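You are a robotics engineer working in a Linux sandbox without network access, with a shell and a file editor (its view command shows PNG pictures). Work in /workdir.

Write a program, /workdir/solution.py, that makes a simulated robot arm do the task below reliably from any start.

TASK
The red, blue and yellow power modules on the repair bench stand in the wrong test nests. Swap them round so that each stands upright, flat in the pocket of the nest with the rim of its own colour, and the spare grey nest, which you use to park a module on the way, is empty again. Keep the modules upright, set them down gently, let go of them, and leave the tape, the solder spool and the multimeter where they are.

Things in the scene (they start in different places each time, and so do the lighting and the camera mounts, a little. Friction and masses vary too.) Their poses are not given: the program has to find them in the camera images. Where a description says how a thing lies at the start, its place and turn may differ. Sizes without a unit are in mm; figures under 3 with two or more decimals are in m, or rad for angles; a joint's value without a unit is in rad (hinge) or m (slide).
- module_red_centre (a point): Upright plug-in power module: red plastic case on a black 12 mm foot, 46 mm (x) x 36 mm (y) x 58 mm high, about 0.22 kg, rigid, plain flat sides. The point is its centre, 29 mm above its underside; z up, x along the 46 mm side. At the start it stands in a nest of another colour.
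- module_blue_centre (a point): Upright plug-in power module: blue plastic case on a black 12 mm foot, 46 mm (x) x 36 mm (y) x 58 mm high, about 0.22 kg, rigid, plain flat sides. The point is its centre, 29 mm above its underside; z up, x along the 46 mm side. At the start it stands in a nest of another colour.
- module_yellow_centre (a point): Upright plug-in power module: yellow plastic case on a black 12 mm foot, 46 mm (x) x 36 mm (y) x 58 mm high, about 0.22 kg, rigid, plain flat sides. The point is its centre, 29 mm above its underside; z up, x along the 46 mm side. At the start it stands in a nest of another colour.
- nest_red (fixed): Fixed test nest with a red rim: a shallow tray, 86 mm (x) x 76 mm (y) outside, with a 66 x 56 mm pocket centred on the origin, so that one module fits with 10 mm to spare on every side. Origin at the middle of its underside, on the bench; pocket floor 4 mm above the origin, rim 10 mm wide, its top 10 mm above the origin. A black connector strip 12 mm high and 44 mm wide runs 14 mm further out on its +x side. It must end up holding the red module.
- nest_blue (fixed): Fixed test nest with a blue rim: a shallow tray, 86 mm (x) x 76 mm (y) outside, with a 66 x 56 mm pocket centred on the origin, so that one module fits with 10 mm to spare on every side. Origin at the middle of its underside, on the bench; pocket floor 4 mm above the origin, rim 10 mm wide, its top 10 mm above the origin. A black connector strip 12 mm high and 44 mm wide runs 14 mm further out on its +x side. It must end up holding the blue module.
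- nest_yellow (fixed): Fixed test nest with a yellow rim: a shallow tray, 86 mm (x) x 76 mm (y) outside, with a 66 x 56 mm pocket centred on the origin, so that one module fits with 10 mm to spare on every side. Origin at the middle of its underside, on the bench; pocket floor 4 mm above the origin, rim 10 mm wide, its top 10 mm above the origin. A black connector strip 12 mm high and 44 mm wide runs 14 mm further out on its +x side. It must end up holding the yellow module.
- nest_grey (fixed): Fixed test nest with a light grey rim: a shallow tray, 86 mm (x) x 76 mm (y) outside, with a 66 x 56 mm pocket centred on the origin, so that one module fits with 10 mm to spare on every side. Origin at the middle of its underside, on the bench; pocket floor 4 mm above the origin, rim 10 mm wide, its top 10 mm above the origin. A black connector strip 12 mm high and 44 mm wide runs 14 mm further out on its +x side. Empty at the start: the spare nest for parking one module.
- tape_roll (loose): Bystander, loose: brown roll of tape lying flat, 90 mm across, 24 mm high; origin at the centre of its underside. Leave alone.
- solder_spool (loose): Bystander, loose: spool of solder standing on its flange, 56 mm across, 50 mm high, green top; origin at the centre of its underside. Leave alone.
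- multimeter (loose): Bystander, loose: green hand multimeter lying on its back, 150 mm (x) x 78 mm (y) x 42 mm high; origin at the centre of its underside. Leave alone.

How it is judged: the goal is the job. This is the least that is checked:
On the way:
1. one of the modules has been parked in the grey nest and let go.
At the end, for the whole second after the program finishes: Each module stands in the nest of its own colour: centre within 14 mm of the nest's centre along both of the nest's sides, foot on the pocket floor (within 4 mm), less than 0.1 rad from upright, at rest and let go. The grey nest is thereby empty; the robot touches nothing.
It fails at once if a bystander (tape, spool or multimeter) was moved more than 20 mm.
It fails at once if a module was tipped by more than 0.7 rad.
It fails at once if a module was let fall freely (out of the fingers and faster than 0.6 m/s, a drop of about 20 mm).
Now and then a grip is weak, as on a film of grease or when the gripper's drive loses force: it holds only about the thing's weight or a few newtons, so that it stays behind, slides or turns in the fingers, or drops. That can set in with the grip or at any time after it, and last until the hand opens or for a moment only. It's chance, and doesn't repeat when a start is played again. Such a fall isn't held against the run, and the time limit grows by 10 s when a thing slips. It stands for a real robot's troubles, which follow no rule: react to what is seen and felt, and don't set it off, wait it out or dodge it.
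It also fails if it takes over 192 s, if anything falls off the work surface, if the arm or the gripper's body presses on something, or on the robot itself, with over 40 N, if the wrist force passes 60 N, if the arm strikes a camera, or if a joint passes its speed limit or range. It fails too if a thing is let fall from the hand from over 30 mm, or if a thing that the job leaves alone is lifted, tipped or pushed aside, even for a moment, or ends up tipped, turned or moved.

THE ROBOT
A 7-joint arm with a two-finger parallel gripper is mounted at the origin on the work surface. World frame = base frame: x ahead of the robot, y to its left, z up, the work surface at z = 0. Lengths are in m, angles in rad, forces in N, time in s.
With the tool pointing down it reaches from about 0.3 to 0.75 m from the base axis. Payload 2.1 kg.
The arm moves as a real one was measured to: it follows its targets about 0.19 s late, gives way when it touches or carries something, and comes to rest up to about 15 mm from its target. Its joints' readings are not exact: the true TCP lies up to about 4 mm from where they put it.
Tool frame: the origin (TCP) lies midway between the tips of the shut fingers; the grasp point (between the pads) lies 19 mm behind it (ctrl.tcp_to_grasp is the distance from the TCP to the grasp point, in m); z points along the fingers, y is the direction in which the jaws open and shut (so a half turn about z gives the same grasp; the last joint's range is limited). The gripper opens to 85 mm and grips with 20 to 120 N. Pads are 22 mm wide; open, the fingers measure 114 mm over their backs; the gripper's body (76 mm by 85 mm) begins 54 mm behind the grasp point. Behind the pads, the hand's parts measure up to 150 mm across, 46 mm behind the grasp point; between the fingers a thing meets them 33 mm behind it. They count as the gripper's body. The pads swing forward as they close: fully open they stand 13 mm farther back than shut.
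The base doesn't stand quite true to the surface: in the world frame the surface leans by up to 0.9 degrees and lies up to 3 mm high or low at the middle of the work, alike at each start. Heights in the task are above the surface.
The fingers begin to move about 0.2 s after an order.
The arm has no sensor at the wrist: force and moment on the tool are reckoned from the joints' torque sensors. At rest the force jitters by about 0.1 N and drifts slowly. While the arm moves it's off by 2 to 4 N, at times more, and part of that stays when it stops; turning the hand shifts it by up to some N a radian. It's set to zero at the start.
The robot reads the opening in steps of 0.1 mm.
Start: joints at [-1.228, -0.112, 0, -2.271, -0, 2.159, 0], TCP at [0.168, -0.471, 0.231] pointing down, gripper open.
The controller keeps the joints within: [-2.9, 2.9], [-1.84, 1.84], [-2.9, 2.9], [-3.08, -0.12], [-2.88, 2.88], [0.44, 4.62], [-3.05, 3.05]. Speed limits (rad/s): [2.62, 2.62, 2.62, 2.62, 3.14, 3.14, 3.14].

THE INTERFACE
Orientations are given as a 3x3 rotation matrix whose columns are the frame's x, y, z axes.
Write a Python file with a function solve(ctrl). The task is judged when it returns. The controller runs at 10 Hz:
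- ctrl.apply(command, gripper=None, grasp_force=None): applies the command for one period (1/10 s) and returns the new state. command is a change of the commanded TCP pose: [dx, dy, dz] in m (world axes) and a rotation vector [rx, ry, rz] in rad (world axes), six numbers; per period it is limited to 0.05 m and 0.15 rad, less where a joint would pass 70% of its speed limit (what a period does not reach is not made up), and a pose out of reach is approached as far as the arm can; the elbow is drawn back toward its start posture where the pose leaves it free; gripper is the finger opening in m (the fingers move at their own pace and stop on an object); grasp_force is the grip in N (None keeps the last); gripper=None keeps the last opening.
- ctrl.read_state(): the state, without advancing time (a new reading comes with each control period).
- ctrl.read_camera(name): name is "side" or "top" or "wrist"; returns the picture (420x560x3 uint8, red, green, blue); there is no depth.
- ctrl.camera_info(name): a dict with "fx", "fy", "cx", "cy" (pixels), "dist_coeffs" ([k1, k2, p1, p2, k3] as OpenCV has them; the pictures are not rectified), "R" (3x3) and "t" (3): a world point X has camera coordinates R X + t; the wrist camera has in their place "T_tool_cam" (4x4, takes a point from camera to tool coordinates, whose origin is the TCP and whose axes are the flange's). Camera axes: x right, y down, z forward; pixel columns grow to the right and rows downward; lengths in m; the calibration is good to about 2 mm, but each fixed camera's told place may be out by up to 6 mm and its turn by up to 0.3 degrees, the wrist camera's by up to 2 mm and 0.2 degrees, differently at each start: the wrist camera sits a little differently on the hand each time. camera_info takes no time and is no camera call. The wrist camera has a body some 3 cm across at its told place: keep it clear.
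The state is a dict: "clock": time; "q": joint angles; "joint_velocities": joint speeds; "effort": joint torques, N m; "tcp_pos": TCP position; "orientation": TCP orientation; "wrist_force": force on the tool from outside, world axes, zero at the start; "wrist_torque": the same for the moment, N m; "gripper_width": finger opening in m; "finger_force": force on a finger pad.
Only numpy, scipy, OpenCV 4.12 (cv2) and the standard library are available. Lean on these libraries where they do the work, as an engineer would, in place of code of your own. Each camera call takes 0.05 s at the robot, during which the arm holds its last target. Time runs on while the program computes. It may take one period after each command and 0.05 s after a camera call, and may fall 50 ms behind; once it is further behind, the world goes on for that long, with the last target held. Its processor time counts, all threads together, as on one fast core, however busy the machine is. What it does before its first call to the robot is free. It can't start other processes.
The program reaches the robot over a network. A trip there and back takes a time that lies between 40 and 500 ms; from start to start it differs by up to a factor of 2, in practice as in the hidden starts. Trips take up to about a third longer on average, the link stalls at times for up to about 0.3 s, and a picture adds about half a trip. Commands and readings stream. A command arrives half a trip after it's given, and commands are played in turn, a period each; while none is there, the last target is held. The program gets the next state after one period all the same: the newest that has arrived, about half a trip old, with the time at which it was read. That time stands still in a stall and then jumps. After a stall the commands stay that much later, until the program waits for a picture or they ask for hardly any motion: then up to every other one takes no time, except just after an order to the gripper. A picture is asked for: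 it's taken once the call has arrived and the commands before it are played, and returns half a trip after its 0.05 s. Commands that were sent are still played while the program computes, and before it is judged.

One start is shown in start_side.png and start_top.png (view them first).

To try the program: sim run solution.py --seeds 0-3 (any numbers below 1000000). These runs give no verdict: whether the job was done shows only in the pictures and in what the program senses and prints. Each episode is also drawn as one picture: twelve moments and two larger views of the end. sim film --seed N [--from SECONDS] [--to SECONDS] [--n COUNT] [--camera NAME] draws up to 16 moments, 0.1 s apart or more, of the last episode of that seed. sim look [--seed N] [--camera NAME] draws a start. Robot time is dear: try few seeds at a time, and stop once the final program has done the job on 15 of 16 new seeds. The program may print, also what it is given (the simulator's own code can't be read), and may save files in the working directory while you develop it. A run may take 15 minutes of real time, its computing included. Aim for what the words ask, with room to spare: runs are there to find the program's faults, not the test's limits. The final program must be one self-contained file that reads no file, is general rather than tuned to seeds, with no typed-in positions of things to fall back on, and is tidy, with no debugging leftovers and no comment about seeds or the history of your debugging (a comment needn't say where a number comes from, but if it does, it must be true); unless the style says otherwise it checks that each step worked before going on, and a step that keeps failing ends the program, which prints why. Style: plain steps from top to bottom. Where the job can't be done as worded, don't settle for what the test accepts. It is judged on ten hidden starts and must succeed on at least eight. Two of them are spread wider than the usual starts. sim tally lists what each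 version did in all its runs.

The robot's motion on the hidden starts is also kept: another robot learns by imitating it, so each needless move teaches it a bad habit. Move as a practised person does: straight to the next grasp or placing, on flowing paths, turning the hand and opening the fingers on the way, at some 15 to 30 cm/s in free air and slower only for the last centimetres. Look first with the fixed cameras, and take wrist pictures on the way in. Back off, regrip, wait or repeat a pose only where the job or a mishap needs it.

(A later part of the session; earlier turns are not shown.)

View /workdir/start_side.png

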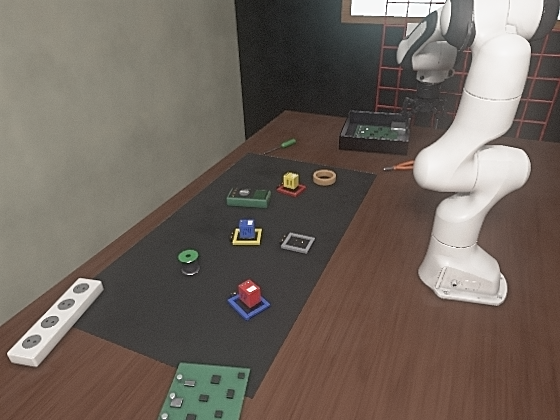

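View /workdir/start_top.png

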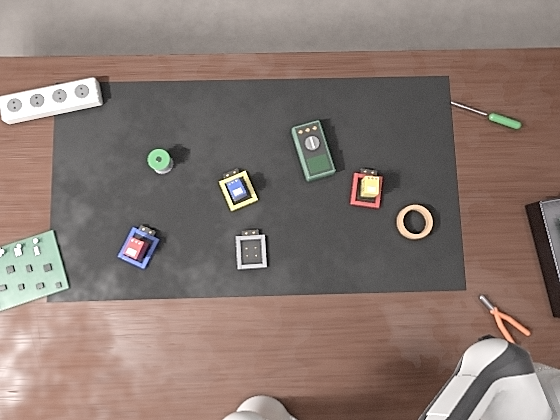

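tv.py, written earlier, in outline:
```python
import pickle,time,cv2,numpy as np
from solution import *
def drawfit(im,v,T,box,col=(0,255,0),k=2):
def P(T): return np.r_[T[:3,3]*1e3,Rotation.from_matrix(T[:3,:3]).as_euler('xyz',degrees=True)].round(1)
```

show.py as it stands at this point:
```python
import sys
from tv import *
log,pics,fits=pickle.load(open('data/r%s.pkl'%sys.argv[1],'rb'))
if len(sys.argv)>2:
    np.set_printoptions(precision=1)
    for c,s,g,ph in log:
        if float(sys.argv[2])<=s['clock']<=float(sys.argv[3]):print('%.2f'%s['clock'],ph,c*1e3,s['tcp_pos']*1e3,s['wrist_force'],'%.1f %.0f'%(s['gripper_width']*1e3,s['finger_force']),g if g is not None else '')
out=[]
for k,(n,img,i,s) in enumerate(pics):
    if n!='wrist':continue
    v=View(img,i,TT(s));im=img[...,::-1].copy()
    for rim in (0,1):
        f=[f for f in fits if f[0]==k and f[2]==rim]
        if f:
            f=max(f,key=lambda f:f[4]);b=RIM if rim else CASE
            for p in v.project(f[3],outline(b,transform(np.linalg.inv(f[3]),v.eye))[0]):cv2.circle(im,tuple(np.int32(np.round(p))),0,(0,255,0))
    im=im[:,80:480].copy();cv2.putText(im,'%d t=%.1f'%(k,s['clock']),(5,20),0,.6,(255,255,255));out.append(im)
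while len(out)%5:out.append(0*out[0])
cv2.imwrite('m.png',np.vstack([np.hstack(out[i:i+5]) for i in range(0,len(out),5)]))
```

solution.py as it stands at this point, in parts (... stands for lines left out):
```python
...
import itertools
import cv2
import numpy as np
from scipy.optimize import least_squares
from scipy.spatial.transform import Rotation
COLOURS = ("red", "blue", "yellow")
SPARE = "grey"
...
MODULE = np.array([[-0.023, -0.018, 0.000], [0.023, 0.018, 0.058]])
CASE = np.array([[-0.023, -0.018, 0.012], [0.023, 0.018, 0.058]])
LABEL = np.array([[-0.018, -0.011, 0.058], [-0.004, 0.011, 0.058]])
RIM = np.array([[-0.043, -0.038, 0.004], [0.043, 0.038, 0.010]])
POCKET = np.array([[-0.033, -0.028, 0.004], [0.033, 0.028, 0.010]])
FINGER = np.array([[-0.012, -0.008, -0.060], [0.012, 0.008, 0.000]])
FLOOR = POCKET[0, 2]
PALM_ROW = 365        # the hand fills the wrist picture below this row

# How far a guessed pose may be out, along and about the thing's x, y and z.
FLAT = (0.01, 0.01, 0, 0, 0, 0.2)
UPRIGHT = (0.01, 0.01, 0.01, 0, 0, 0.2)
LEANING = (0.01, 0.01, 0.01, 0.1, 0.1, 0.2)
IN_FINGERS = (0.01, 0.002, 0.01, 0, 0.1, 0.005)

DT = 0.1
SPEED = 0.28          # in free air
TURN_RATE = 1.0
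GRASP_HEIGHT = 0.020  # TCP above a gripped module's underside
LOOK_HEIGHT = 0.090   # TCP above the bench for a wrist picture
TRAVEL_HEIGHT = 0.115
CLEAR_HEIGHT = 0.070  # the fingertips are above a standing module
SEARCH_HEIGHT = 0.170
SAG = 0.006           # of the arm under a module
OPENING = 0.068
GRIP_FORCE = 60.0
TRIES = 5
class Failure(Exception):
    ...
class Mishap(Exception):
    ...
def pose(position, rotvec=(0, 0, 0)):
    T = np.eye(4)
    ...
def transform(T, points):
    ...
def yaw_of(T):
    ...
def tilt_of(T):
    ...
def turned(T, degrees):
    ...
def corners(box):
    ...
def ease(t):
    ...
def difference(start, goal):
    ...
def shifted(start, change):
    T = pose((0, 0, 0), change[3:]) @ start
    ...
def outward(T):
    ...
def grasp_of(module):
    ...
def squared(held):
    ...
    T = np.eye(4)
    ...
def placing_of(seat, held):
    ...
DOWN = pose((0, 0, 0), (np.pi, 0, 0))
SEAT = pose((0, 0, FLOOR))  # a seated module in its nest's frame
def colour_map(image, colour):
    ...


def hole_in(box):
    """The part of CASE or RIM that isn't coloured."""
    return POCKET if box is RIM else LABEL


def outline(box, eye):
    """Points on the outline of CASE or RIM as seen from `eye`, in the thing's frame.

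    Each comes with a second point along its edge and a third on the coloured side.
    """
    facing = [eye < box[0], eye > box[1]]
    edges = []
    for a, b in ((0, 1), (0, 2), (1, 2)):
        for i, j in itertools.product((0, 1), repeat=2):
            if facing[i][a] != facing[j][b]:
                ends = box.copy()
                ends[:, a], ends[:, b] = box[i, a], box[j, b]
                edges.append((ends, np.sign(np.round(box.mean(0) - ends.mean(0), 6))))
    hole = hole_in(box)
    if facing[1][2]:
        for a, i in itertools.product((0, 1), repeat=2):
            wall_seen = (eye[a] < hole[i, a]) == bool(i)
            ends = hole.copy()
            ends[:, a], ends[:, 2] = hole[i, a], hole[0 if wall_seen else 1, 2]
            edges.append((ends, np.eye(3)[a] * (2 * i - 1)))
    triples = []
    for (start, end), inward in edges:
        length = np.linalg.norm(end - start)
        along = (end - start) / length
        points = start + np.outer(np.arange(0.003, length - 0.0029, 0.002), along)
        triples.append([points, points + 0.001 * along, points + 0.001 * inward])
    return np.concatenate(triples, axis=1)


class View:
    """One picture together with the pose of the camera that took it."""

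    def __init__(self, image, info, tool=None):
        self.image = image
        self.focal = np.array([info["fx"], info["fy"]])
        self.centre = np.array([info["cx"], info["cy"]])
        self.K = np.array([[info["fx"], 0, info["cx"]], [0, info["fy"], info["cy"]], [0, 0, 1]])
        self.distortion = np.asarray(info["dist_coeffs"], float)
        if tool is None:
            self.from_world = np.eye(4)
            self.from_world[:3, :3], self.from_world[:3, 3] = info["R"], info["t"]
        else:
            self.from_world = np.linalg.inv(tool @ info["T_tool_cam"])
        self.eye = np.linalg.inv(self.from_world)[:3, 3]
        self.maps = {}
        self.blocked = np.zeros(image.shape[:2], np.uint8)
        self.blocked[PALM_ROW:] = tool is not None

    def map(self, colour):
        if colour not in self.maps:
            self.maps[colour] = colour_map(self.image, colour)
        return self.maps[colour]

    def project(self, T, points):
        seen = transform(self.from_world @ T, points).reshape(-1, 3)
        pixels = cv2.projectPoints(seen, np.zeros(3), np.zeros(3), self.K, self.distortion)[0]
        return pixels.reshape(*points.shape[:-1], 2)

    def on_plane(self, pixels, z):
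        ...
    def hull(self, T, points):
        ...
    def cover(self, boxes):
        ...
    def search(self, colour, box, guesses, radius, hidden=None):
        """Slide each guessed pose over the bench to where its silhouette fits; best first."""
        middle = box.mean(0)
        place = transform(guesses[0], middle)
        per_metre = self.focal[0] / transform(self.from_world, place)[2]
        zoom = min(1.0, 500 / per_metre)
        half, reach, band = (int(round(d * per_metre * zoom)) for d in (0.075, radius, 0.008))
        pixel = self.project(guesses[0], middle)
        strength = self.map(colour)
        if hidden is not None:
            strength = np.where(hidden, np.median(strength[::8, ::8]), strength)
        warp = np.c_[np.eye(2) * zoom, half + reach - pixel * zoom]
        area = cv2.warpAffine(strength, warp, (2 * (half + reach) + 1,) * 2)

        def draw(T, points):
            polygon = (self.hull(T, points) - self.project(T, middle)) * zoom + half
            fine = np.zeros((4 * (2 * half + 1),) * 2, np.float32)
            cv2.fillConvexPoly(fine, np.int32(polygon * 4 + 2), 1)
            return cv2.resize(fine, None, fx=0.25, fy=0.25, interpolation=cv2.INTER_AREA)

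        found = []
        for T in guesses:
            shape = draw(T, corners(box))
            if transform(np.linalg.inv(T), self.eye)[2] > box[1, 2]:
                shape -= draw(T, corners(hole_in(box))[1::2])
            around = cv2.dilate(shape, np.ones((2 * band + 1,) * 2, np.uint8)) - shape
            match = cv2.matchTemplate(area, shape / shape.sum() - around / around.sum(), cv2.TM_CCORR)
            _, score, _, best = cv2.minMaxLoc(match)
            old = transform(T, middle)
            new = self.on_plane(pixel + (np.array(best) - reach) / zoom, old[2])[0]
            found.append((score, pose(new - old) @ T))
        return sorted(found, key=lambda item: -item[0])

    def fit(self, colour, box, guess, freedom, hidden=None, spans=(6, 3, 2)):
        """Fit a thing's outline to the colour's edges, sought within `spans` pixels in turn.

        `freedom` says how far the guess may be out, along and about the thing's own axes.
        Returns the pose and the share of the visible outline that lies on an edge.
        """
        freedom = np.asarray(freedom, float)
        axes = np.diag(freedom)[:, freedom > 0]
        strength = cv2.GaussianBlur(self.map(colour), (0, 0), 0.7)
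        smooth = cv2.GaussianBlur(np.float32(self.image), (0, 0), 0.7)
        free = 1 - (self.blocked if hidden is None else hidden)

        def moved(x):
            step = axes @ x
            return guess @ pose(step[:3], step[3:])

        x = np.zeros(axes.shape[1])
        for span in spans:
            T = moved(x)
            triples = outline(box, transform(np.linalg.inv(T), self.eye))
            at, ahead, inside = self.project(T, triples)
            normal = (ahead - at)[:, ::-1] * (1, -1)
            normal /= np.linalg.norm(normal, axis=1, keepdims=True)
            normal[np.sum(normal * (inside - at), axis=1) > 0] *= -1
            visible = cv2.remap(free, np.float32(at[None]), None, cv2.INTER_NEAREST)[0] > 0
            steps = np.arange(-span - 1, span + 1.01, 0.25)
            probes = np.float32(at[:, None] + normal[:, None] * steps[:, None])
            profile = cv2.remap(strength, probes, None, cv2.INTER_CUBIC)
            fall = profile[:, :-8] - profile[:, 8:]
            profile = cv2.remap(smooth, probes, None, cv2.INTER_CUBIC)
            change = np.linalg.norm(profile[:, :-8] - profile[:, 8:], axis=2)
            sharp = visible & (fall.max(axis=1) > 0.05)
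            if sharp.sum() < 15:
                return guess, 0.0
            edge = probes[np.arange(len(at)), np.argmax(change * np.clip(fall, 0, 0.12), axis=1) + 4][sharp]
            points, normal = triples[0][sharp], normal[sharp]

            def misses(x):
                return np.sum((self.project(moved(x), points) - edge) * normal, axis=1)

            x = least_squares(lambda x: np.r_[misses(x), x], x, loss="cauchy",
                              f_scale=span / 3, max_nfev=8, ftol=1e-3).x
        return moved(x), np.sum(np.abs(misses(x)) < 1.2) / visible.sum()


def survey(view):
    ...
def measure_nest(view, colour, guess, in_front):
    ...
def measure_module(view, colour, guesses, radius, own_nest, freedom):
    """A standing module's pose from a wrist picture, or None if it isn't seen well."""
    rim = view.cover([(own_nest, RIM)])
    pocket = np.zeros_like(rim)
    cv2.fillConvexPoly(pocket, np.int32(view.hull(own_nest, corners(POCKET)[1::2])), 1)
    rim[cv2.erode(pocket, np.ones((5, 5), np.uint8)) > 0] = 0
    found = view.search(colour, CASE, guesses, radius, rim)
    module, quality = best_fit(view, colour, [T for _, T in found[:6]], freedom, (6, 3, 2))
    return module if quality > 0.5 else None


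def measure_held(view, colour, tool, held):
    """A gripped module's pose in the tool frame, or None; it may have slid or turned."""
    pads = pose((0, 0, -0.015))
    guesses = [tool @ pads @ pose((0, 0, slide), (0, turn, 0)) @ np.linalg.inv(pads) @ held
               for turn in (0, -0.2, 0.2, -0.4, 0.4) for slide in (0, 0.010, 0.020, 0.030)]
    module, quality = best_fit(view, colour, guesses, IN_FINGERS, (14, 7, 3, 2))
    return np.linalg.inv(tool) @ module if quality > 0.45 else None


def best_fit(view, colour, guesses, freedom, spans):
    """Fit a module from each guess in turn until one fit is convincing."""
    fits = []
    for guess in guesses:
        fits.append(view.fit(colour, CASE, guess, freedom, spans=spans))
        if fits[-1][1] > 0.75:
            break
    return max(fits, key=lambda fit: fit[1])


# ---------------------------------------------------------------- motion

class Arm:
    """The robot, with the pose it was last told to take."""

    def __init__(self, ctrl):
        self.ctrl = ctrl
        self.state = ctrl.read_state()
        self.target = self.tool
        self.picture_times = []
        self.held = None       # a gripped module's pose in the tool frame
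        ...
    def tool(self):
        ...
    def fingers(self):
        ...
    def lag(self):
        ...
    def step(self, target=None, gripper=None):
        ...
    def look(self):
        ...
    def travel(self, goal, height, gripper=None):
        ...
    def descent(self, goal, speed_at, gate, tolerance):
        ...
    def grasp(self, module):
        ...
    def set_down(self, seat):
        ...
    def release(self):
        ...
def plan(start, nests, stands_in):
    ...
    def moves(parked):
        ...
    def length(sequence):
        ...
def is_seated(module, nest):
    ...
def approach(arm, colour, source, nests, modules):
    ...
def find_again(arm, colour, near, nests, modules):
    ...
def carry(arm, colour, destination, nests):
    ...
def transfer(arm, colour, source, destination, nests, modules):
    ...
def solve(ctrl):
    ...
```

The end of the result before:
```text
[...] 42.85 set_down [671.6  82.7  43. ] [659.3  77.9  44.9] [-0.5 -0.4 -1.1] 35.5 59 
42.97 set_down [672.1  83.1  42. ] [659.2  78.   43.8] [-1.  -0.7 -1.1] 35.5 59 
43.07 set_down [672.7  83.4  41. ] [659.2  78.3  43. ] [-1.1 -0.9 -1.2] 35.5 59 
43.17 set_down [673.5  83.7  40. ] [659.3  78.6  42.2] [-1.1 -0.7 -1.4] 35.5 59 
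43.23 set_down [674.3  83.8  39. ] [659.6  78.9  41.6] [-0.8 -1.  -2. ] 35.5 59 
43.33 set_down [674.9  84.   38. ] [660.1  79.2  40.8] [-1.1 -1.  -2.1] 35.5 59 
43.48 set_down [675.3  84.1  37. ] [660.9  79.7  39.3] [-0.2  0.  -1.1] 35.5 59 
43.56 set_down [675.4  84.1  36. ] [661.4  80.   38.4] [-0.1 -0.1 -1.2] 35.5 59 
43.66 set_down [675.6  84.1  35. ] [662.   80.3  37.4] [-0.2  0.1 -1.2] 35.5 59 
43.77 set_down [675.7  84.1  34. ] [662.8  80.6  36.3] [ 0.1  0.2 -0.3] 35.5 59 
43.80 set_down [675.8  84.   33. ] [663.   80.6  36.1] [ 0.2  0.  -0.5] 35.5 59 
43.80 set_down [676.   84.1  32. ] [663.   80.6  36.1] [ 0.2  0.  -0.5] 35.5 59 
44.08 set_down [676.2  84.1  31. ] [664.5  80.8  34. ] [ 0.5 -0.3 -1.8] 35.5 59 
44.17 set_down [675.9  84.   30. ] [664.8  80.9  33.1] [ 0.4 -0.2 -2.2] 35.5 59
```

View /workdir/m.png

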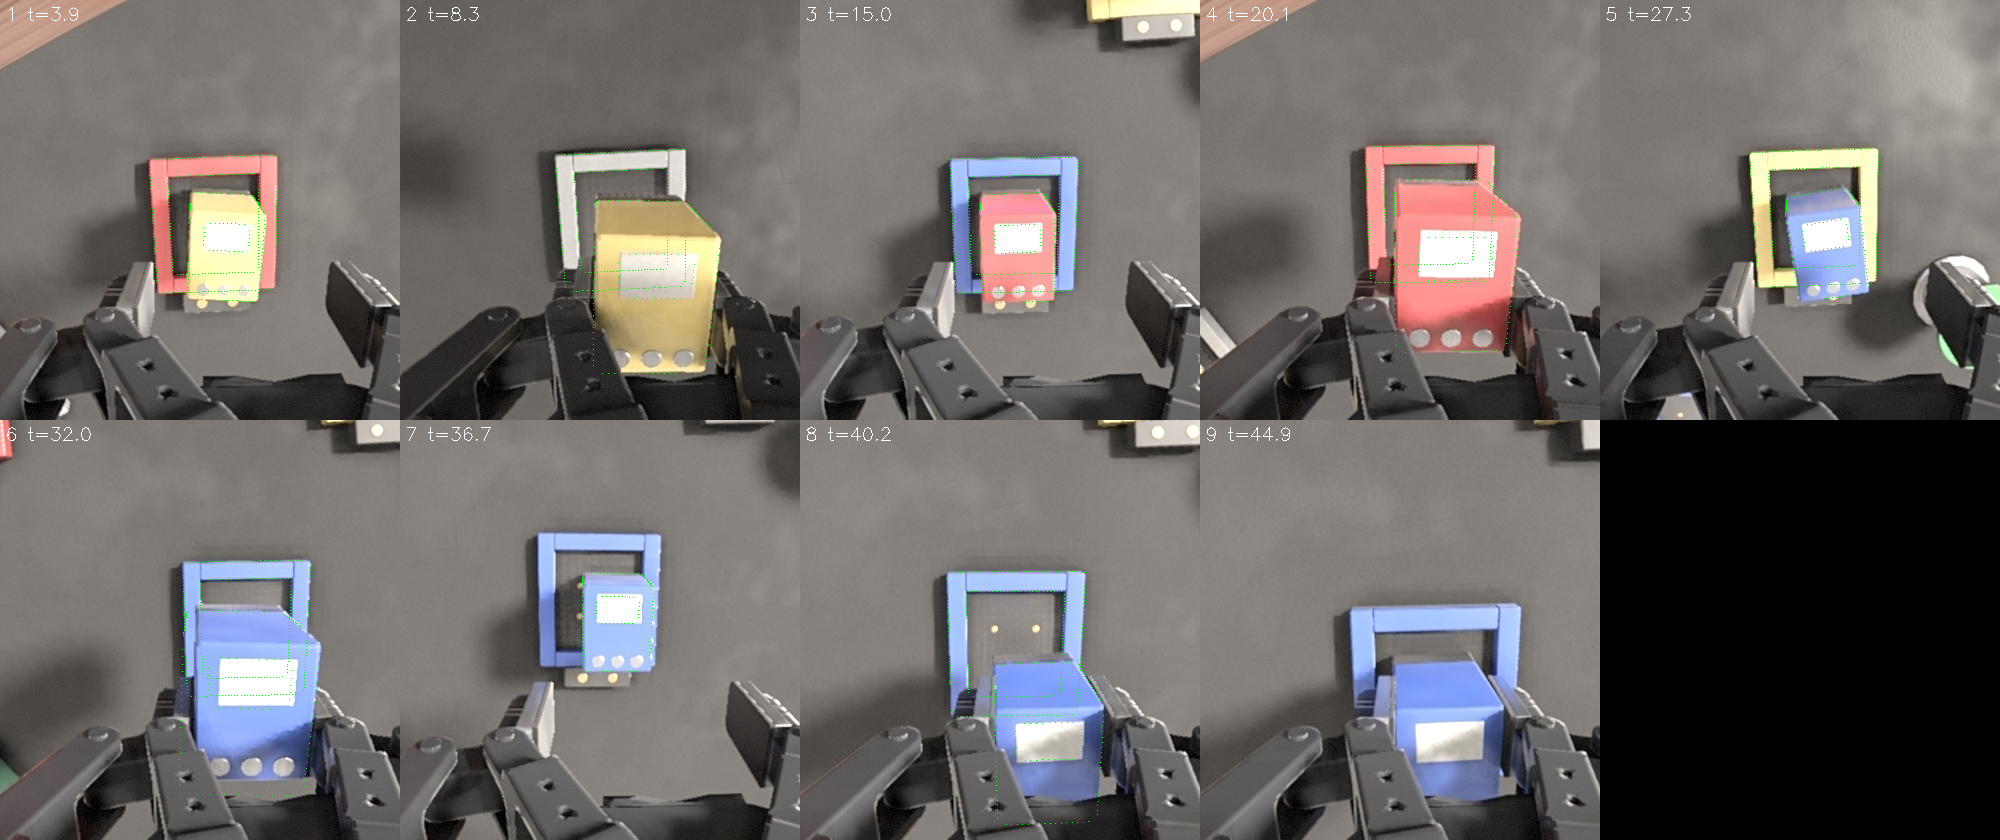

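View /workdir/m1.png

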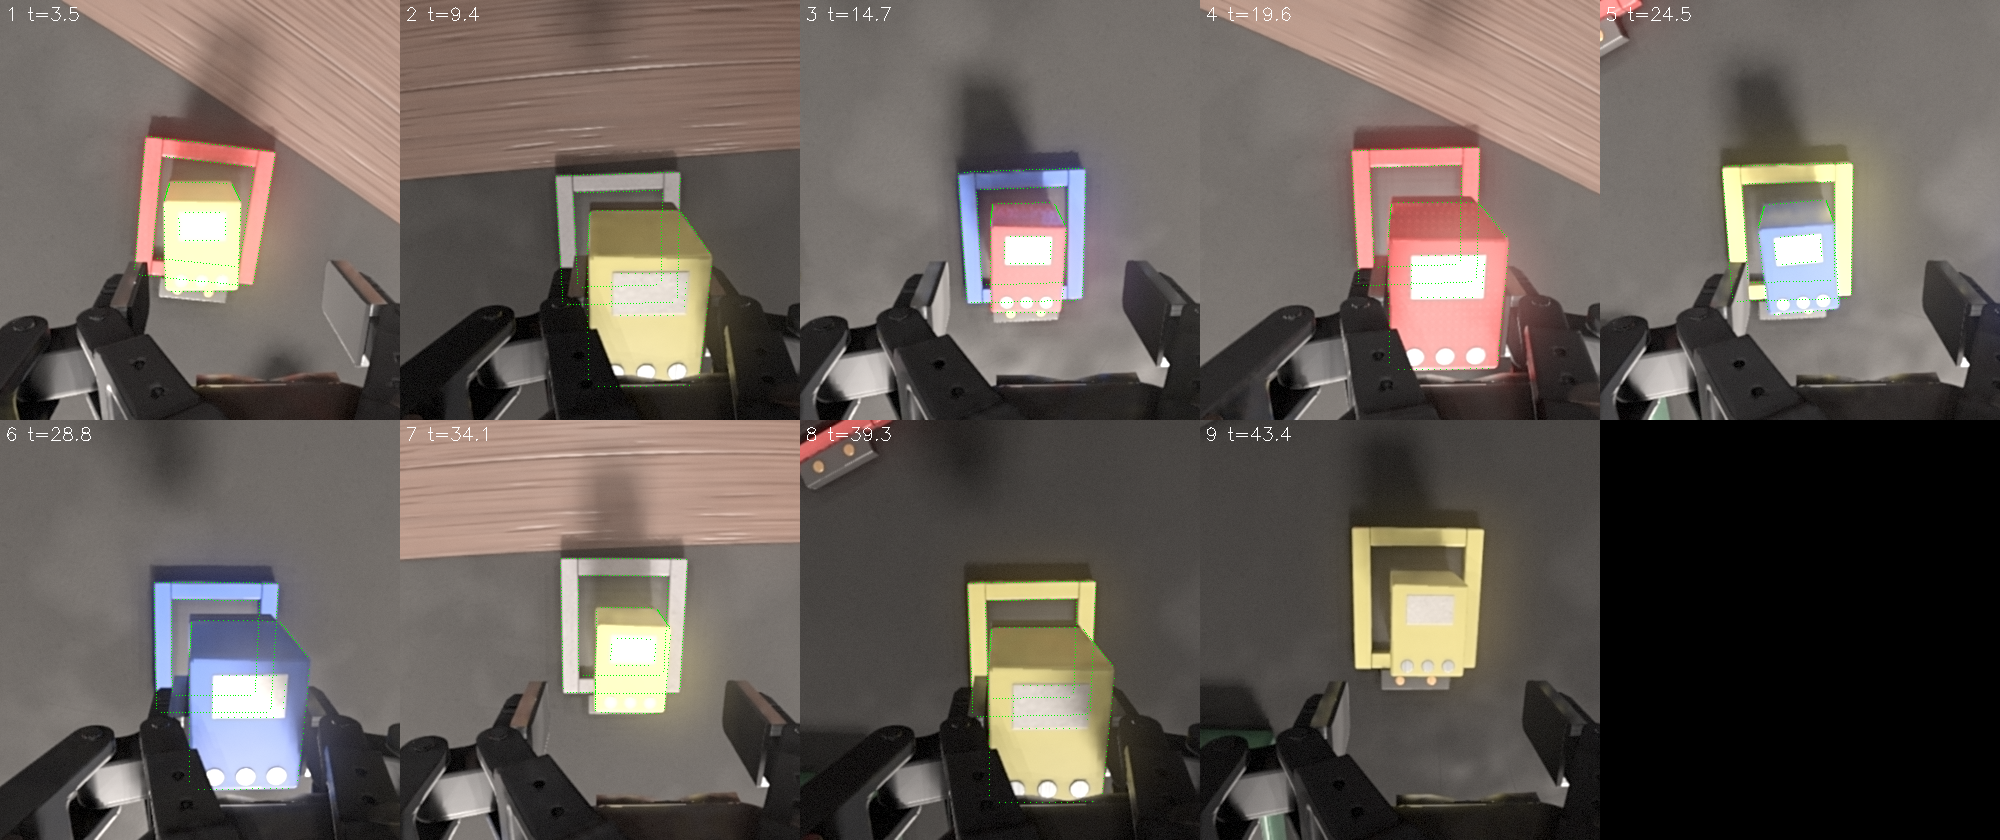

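```bash
cd /workdir; python3 - <<'E'
s=open('solution.py').read()
def rep(a,b):
    global s
    assert a in s,a
    s=s.replace(a,b)
def between(a,b,new):
    global s
    i=s.index(a);j=s.index(b,i);s=s[:i]+new+s[j:]
between("def outline(","class View",'''def outline(box, eye):
    """Points on the edges of CASE or RIM that show from `eye`, in the thing's frame.

    Each comes with a second point along its edge and a third on the coloured side;
    on an edge with colour on both sides the third is the point itself.
    """
    facing = [eye < box[0], eye > box[1]]
    edges = []
    for a, b in ((0, 1), (0, 2), (1, 2)):
        for i, j in itertools.product((0, 1), repeat=2):
            ends = box.copy()
            ends[:, a], ends[:, b] = box[i, a], box[j, b]
            if facing[i][a] != facing[j][b]:
                edges.append((ends, np.sign(np.round(box.mean(0) - ends.mean(0), 6))))
            elif facing[i][a] and box is CASE:
                edges.append((ends, np.zeros(3)))
    hole = hole_in(box)
    if facing[1][2]:
        for a, i in itertools.product((0, 1), repeat=2):
            wall_seen = (eye[a] < hole[i, a]) == bool(i)
            ends = hole.copy()
            ends[:, a], ends[:, 2] = hole[i, a], hole[0 if wall_seen else 1, 2]
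            edges.append((ends, np.eye(3)[a] * (2 * i - 1)))
    triples = []
    for (start, end), inward in edges:
        sight = (start - eye) / np.linalg.norm(start - eye)
        count = int(np.linalg.norm(np.cross(end - start, sight)) / 0.002)
        points = start + np.outer(np.linspace(0.1, 0.9, count), end - start)
        triples.append([points, points + 0.02 * (end - start), points + 0.001 * inward])
    return np.concatenate(triples, axis=1)


''')
rep('''        zoom = min(1.0, 500 / per_metre)
        half, reach, band = (int(round(d * per_metre * zoom)) for d in (0.075, radius, 0.008))
''','''        zoom = min(1.0, 800 / per_metre)
        size = np.linalg.norm(box[1] - middle) + 0.015
        half, reach, band = (int(round(d * per_metre * zoom)) for d in (size, radius, 0.006))
''')
between("            profile = cv2.remap(strength","            if sharp.sum()",'''            profile = cv2.remap(layers, probes, None, cv2.INTER_CUBIC)
            drop = profile[:, :-8] - profile[:, 8:]
            crease = np.all(triples[2] == triples[0], axis=1, keepdims=True)
            colour_ends = np.where(crease, 1, np.clip(drop[..., 3] / 0.12, 0, 1))
            contrast = np.linalg.norm(drop[..., :3], axis=2) * colour_ends
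            sharp = visible & (contrast.max(axis=1) > 5)
''')
rep("np.argmax(change * np.clip(fall, 0, 0.12), axis=1)","contrast.argmax(axis=1)")
between("        strength = cv2.GaussianBlur","        free = 1",'''        layers = self.layers(colour)
''')
between("    def map(self","    def project",'''    def layers(self, colour):
        """The picture's three channels and the colour's map, slightly smoothed."""
        if colour not in self.cache:
            stack = np.dstack([self.image, colour_map(self.image, colour)])
            self.cache[colour] = cv2.GaussianBlur(stack, (0, 0), 0.6)
        return self.cache[colour]

''')
rep("self.maps = {}","self.cache = {}")
rep("strength = self.map(colour)","strength = self.layers(colour)[..., 3]")
between("            x = least_squares","        return moved(x), np.sum",'''            def residuals(x):
                return np.r_[0.2 * span * np.arctan(misses(x) * 2.5 / span), x]

            x = least_squares(residuals, x, max_nfev=8, ftol=1e-2).x
''')
between("def measure_held","# ---------------------------------------------------------------- motion",'''def measure_held(view, colour, tool, held):
    """A gripped module's pose in the tool frame, or None if it isn't seen well."""
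    guess = view.search(colour, CASE, [tool @ held], 0.006)[0][1]
    module, quality = view.fit(colour, CASE, guess, FIRM)
    if quality < CONVINCING:
        pads = pose((0, 0, -0.015))
        slipped = [tool @ pads @ pose((0, 0, slide), (0, turn, 0)) @ np.linalg.inv(pads) @ held
                   for slide in np.arange(0, 0.036, 0.007) for turn in np.arange(-0.45, 0.46, 0.15)]
        other, other_quality = best_fit(view, colour, view.search(colour, CASE, slipped, 0.025), LOOSE)
        if other_quality > quality + 0.08:
            module, quality = other, other_quality
    return np.linalg.inv(tool) @ module if quality > 0.5 else None


def best_fit(view, colour, found, freedom):
    """Fit a module from the best search results in turn until one fit is convincing."""
    fits = []
    for _, guess in found[:6]:
        fits.append(view.fit(colour, CASE, guess, freedom))
        if fits[-1][1] > CONVINCING:
            break
    return max(fits, key=lambda fit: fit[1])


''')
rep("best_fit(view, colour, [T for _, T in found[:6]], freedom, (6, 3, 2))","best_fit(view, colour, found, freedom)")
rep("spans=(6, 3, 2))","spans=(7, 4, 2))")
rep("IN_FINGERS = (0.01, 0.002, 0.01, 0, 0.1, 0.005)\n","FIRM = (0.003, 0.002, 0.002, 0, 0.02, 0.005)\nLOOSE = (0.01, 0.002, 0.01, 0, 0.15, 0.005)\nCONVINCING = 0.72     # share of a module's outline that lies on edges\n")
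open('solution.py','w').write(s)
E
cat > tb.py <<'E'
import sys
from tv import *
import solution
cv2.setNumThreads(1);rng=np.random.default_rng(0);out=[]
Q=[];of=View.fit
def fit(*a,**k):
    r=of(*a,**k);Q.append(int(r[1]*100));return r
View.fit=fit
for name in sys.argv[1:]:
  log,pics,fits=pickle.load(open('data/r%s.pkl'%name,'rb'));N={f[1]:f[3] for f in fits if f[0]==0}
  for k,(n,img,i,s) in enumerate(pics):
    F=[f for f in fits if f[0]==k and not f[2]]
    if n!='wrist' or not F:continue
    c=F[0][1];tool=TT(s);v=View(img,i,tool);Q.clear();t=time.process_time()
    if s['gripper_width']<.04:
        h=np.linalg.inv(tool)@F[0][5];H=measure_held(v,c,tool,h);T=None if H is None else tool@H
        print(k,c,'held',P(DOWN@h),None if H is None else P(DOWN@H),Q,round(time.process_time()-t,2))
        for sl,tu in((.012,0),(.02,.2),(.005,-.3)):
            pads=pose((0,0,-.015));Q.clear();t=time.process_time()
            H=measure_held(v,c,tool,pads@np.linalg.inv(pose((0,0,sl),(0,tu,0)))@np.linalg.inv(pads)@h);print('        ',None if H is None else P(DOWN@H),Q,round(time.process_time()-t,2))
    else:
        T=measure_module(v,c,turned(F[0][5],(-12,0,12,168,180,192)),.03,N[c],UPRIGHT);print(k,c,'stand',P(T),Q,round(time.process_time()-t,2));Q.clear()
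        U=measure_module(v,c,turned(pose((.02,.02,0))@F[0][5],range(7,360,15)),.07,N[c],LEANING);print('        ',None if U is None else P(U),Q)
    N.update({f[1]:f[3] for f in fits if f[0]==k and f[2]})
    im=cv2.resize(img[...,::-1],None,fx=2,fy=2,interpolation=cv2.INTER_CUBIC)
    if T is not None:drawfit(im,v,T,CASE)
    out.append(im[290:790,490:830])
while len(out)%6:out.append(0*out[0])
cv2.imwrite('m.png',np.vstack([np.hstack(out[i:i+6]) for i in range(0,len(out),6)]))
E
OPENBLAS_NUM_THREADS=1 python3 tb.py 234839 564506
```

View /workdir/m.png

```text
1 yellow stand [ 385.7 -209.3    2.8    0.     0.    34.3] [87] 0.06
         [ 385.4 -210.8    2.9   -1.2    1.1   34.4] [94]
2 yellow held [ -2.1   0.  -21.7  -0.    0.3  -0. ] [ -0.7   0.2 -19.3   0.    1.8   0. ] [75] 0.04
         [ -0.9   0.1 -18.9  -0.    2.   -0. ] [50, 83] 0.13
         [ -0.9   0.1 -19.   -0.    2.   -0. ] [25, 81] 0.09
         [ -0.9   0.1 -19.   -0.    2.   -0. ] [21, 85] 0.1
3 red stand [569.7 122.3  -0.7   0.    0.   -6. ] [80] 0.05
         [569.4 120.2  -0.5  -2.1   0.1  -6.1] [91]
4 red held [ -3.9  -0.  -23.2  -0.   -0.2  -0. ] [ -6.3  -0.1 -22.9   0.    3.2   0.1] [65, 76] 0.18
         [ -6.3  -0.1 -22.8   0.    3.2   0.1] [32, 77] 0.14
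         [ -6.2  -0.  -23.    0.    3.2   0.1] [28, 78] 0.13
         [ -6.3  -0.1 -22.8   0.    3.1   0.1] [58, 75] 0.12
5 blue stand [543.2 -70.   -0.4   0.    0.    7.1] [77] 0.04
         [542.5 -70.8  -0.4  -0.7   1.    6.9] [78]
6 blue held [ -4.3  -0.  -24.3  -0.   -0.2   0. ] [ -3.5   0.1 -22.7  -0.    0.6  -0.1] [70, 75] 0.15
         [ -3.7   0.1 -22.4  -0.    0.9  -0.1] [34, 61, 74] 0.19
         [ -3.7   0.1 -22.4  -0.    0.9  -0.1] [22, 75] 0.13
         [ -3.7   0.1 -22.3  -0.    0.9  -0.1] [43, 75] 0.12
7 yellow stand [381.2 338.8  -1.5  -0.8   2.2  -1.6] [79] 0.05
         [383.9 339.4  -2.4  -0.1  -0.4  -2. ] [93]
8 yellow held [ -0.5  -0.  -21.   -0.    1.6  -0. ] [ -2.    0.3 -17.7   0.    0.4   0. ] [83] 0.04
         [ -2.5  -0.  -15.6  -0.   -0.   -0.1] [71, 78] 0.14
         [ -2.    0.1 -16.9  -0.    0.   -0. ] [48, 77] 0.13
         [ -2.    0.1 -17.   -0.    0.   -0. ] [39, 77] 0.14
1 yellow stand [468.3 -18.4  -1.3   0.    0.  -26.8] [80] 0.05
         [468.6 -19.2  -1.2  -0.6  -0.7 -26.6] [83]
2 yellow held [ -3.2  -0.  -22.2  -0.   -0.5  -0. ] [ -4.1   1.9 -18.8   0.   -0.6  -0.1] [66, 66, 68, 55, 55, 66, 45] 0.21
         [ -4.3   1.7 -17.8   0.   -0.8  -0.1] [57, 68, 66, 67, 66, 68, 68] 0.26
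         [ -4.3   1.8 -18.   -0.   -0.7  -0.1] [36, 68, 66, 67, 69, 67, 67] 0.24
         [ -4.3   1.7 -17.8   0.   -0.8  -0.1] [51, 68, 68, 68, 67, 68, 68] 0.26
3 red stand [679.4  70.8  -1.7   0.    0.  -23.5] [78] 0.05
         [678.8  69.2  -0.1  -1.7  -0.6 -23.8] [78]
4 red held [ -7.2   0.  -24.   -0.   -0.1   0. ] [-10.1   2.2 -21.9   0.   -0.4  -0.1] [60, 51, 58, 55, 56, 49, 48] 0.23
         [-10.    2.2 -21.8   0.   -0.5  -0.1] [48, 56, 50, 58, 55, 51, 47] 0.23
         [-13.2   1.7 -20.1  -0.    2.   -0.1] [25, 50, 56, 59, 64, 50, 53] 0.24
         [-10.1   2.2 -21.7   0.   -0.4  -0.1] [34, 51, 49, 50, 59, 46, 51] 0.24
5 blue stand [568.4 219.8  -5.9   0.    0.  -12.3] [80] 0.04
         [568.2 218.6  -5.5  -1.2  -0.3 -12.8] [83]
6 blue held [ -3.7  -0.  -23.1  -0.   -0.5   0. ] [ -7.8   1.9 -19.8   0.   -1.   -0.1] [64, 68, 67, 62, 40, 34, 35] 0.25
         [ -8.1   1.6 -18.5   0.   -1.1  -0.1] [70, 68, 60, 69, 45, 44, 46] 0.24
         [ -7.8   1.8 -19.4   0.   -1.2  -0.1] [25, 68, 64, 53, 68, 62, 40] 0.25
         [ -7.8   1.8 -19.5   0.   -1.1  -0.1] [40, 67, 70, 45, 64, 62, 63] 0.28
7 blue stand [675.   82.6  16.3   0.    0.  -24.1] [71, 69, 75] 0.11
         [674.6  80.3  12.7  -1.5   0.4 -28.3] [63, 62, 64, 34, 22, 38]
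8 blue held [  5.9  -0.  -20.3  -0.    1.7   0. ] [ 17.5   1.7 -26.9   0.   -1.9   0.1] [43, 52, 70, 42, 70, 38, 65] 0.24
         [ 17.5   1.7 -26.9  -0.   -1.9   0.1] [25, 52, 67, 67, 68, 38, 67] 0.23
         [ 17.4   1.7 -26.6   0.   -2.    0.1] [34, 68, 36, 70, 69, 36, 36] 0.23
         [ 17.6   1.8 -27.2  -0.   -1.9   0.1] [24, 51, 70, 42, 68, 71, 69] 0.23
```

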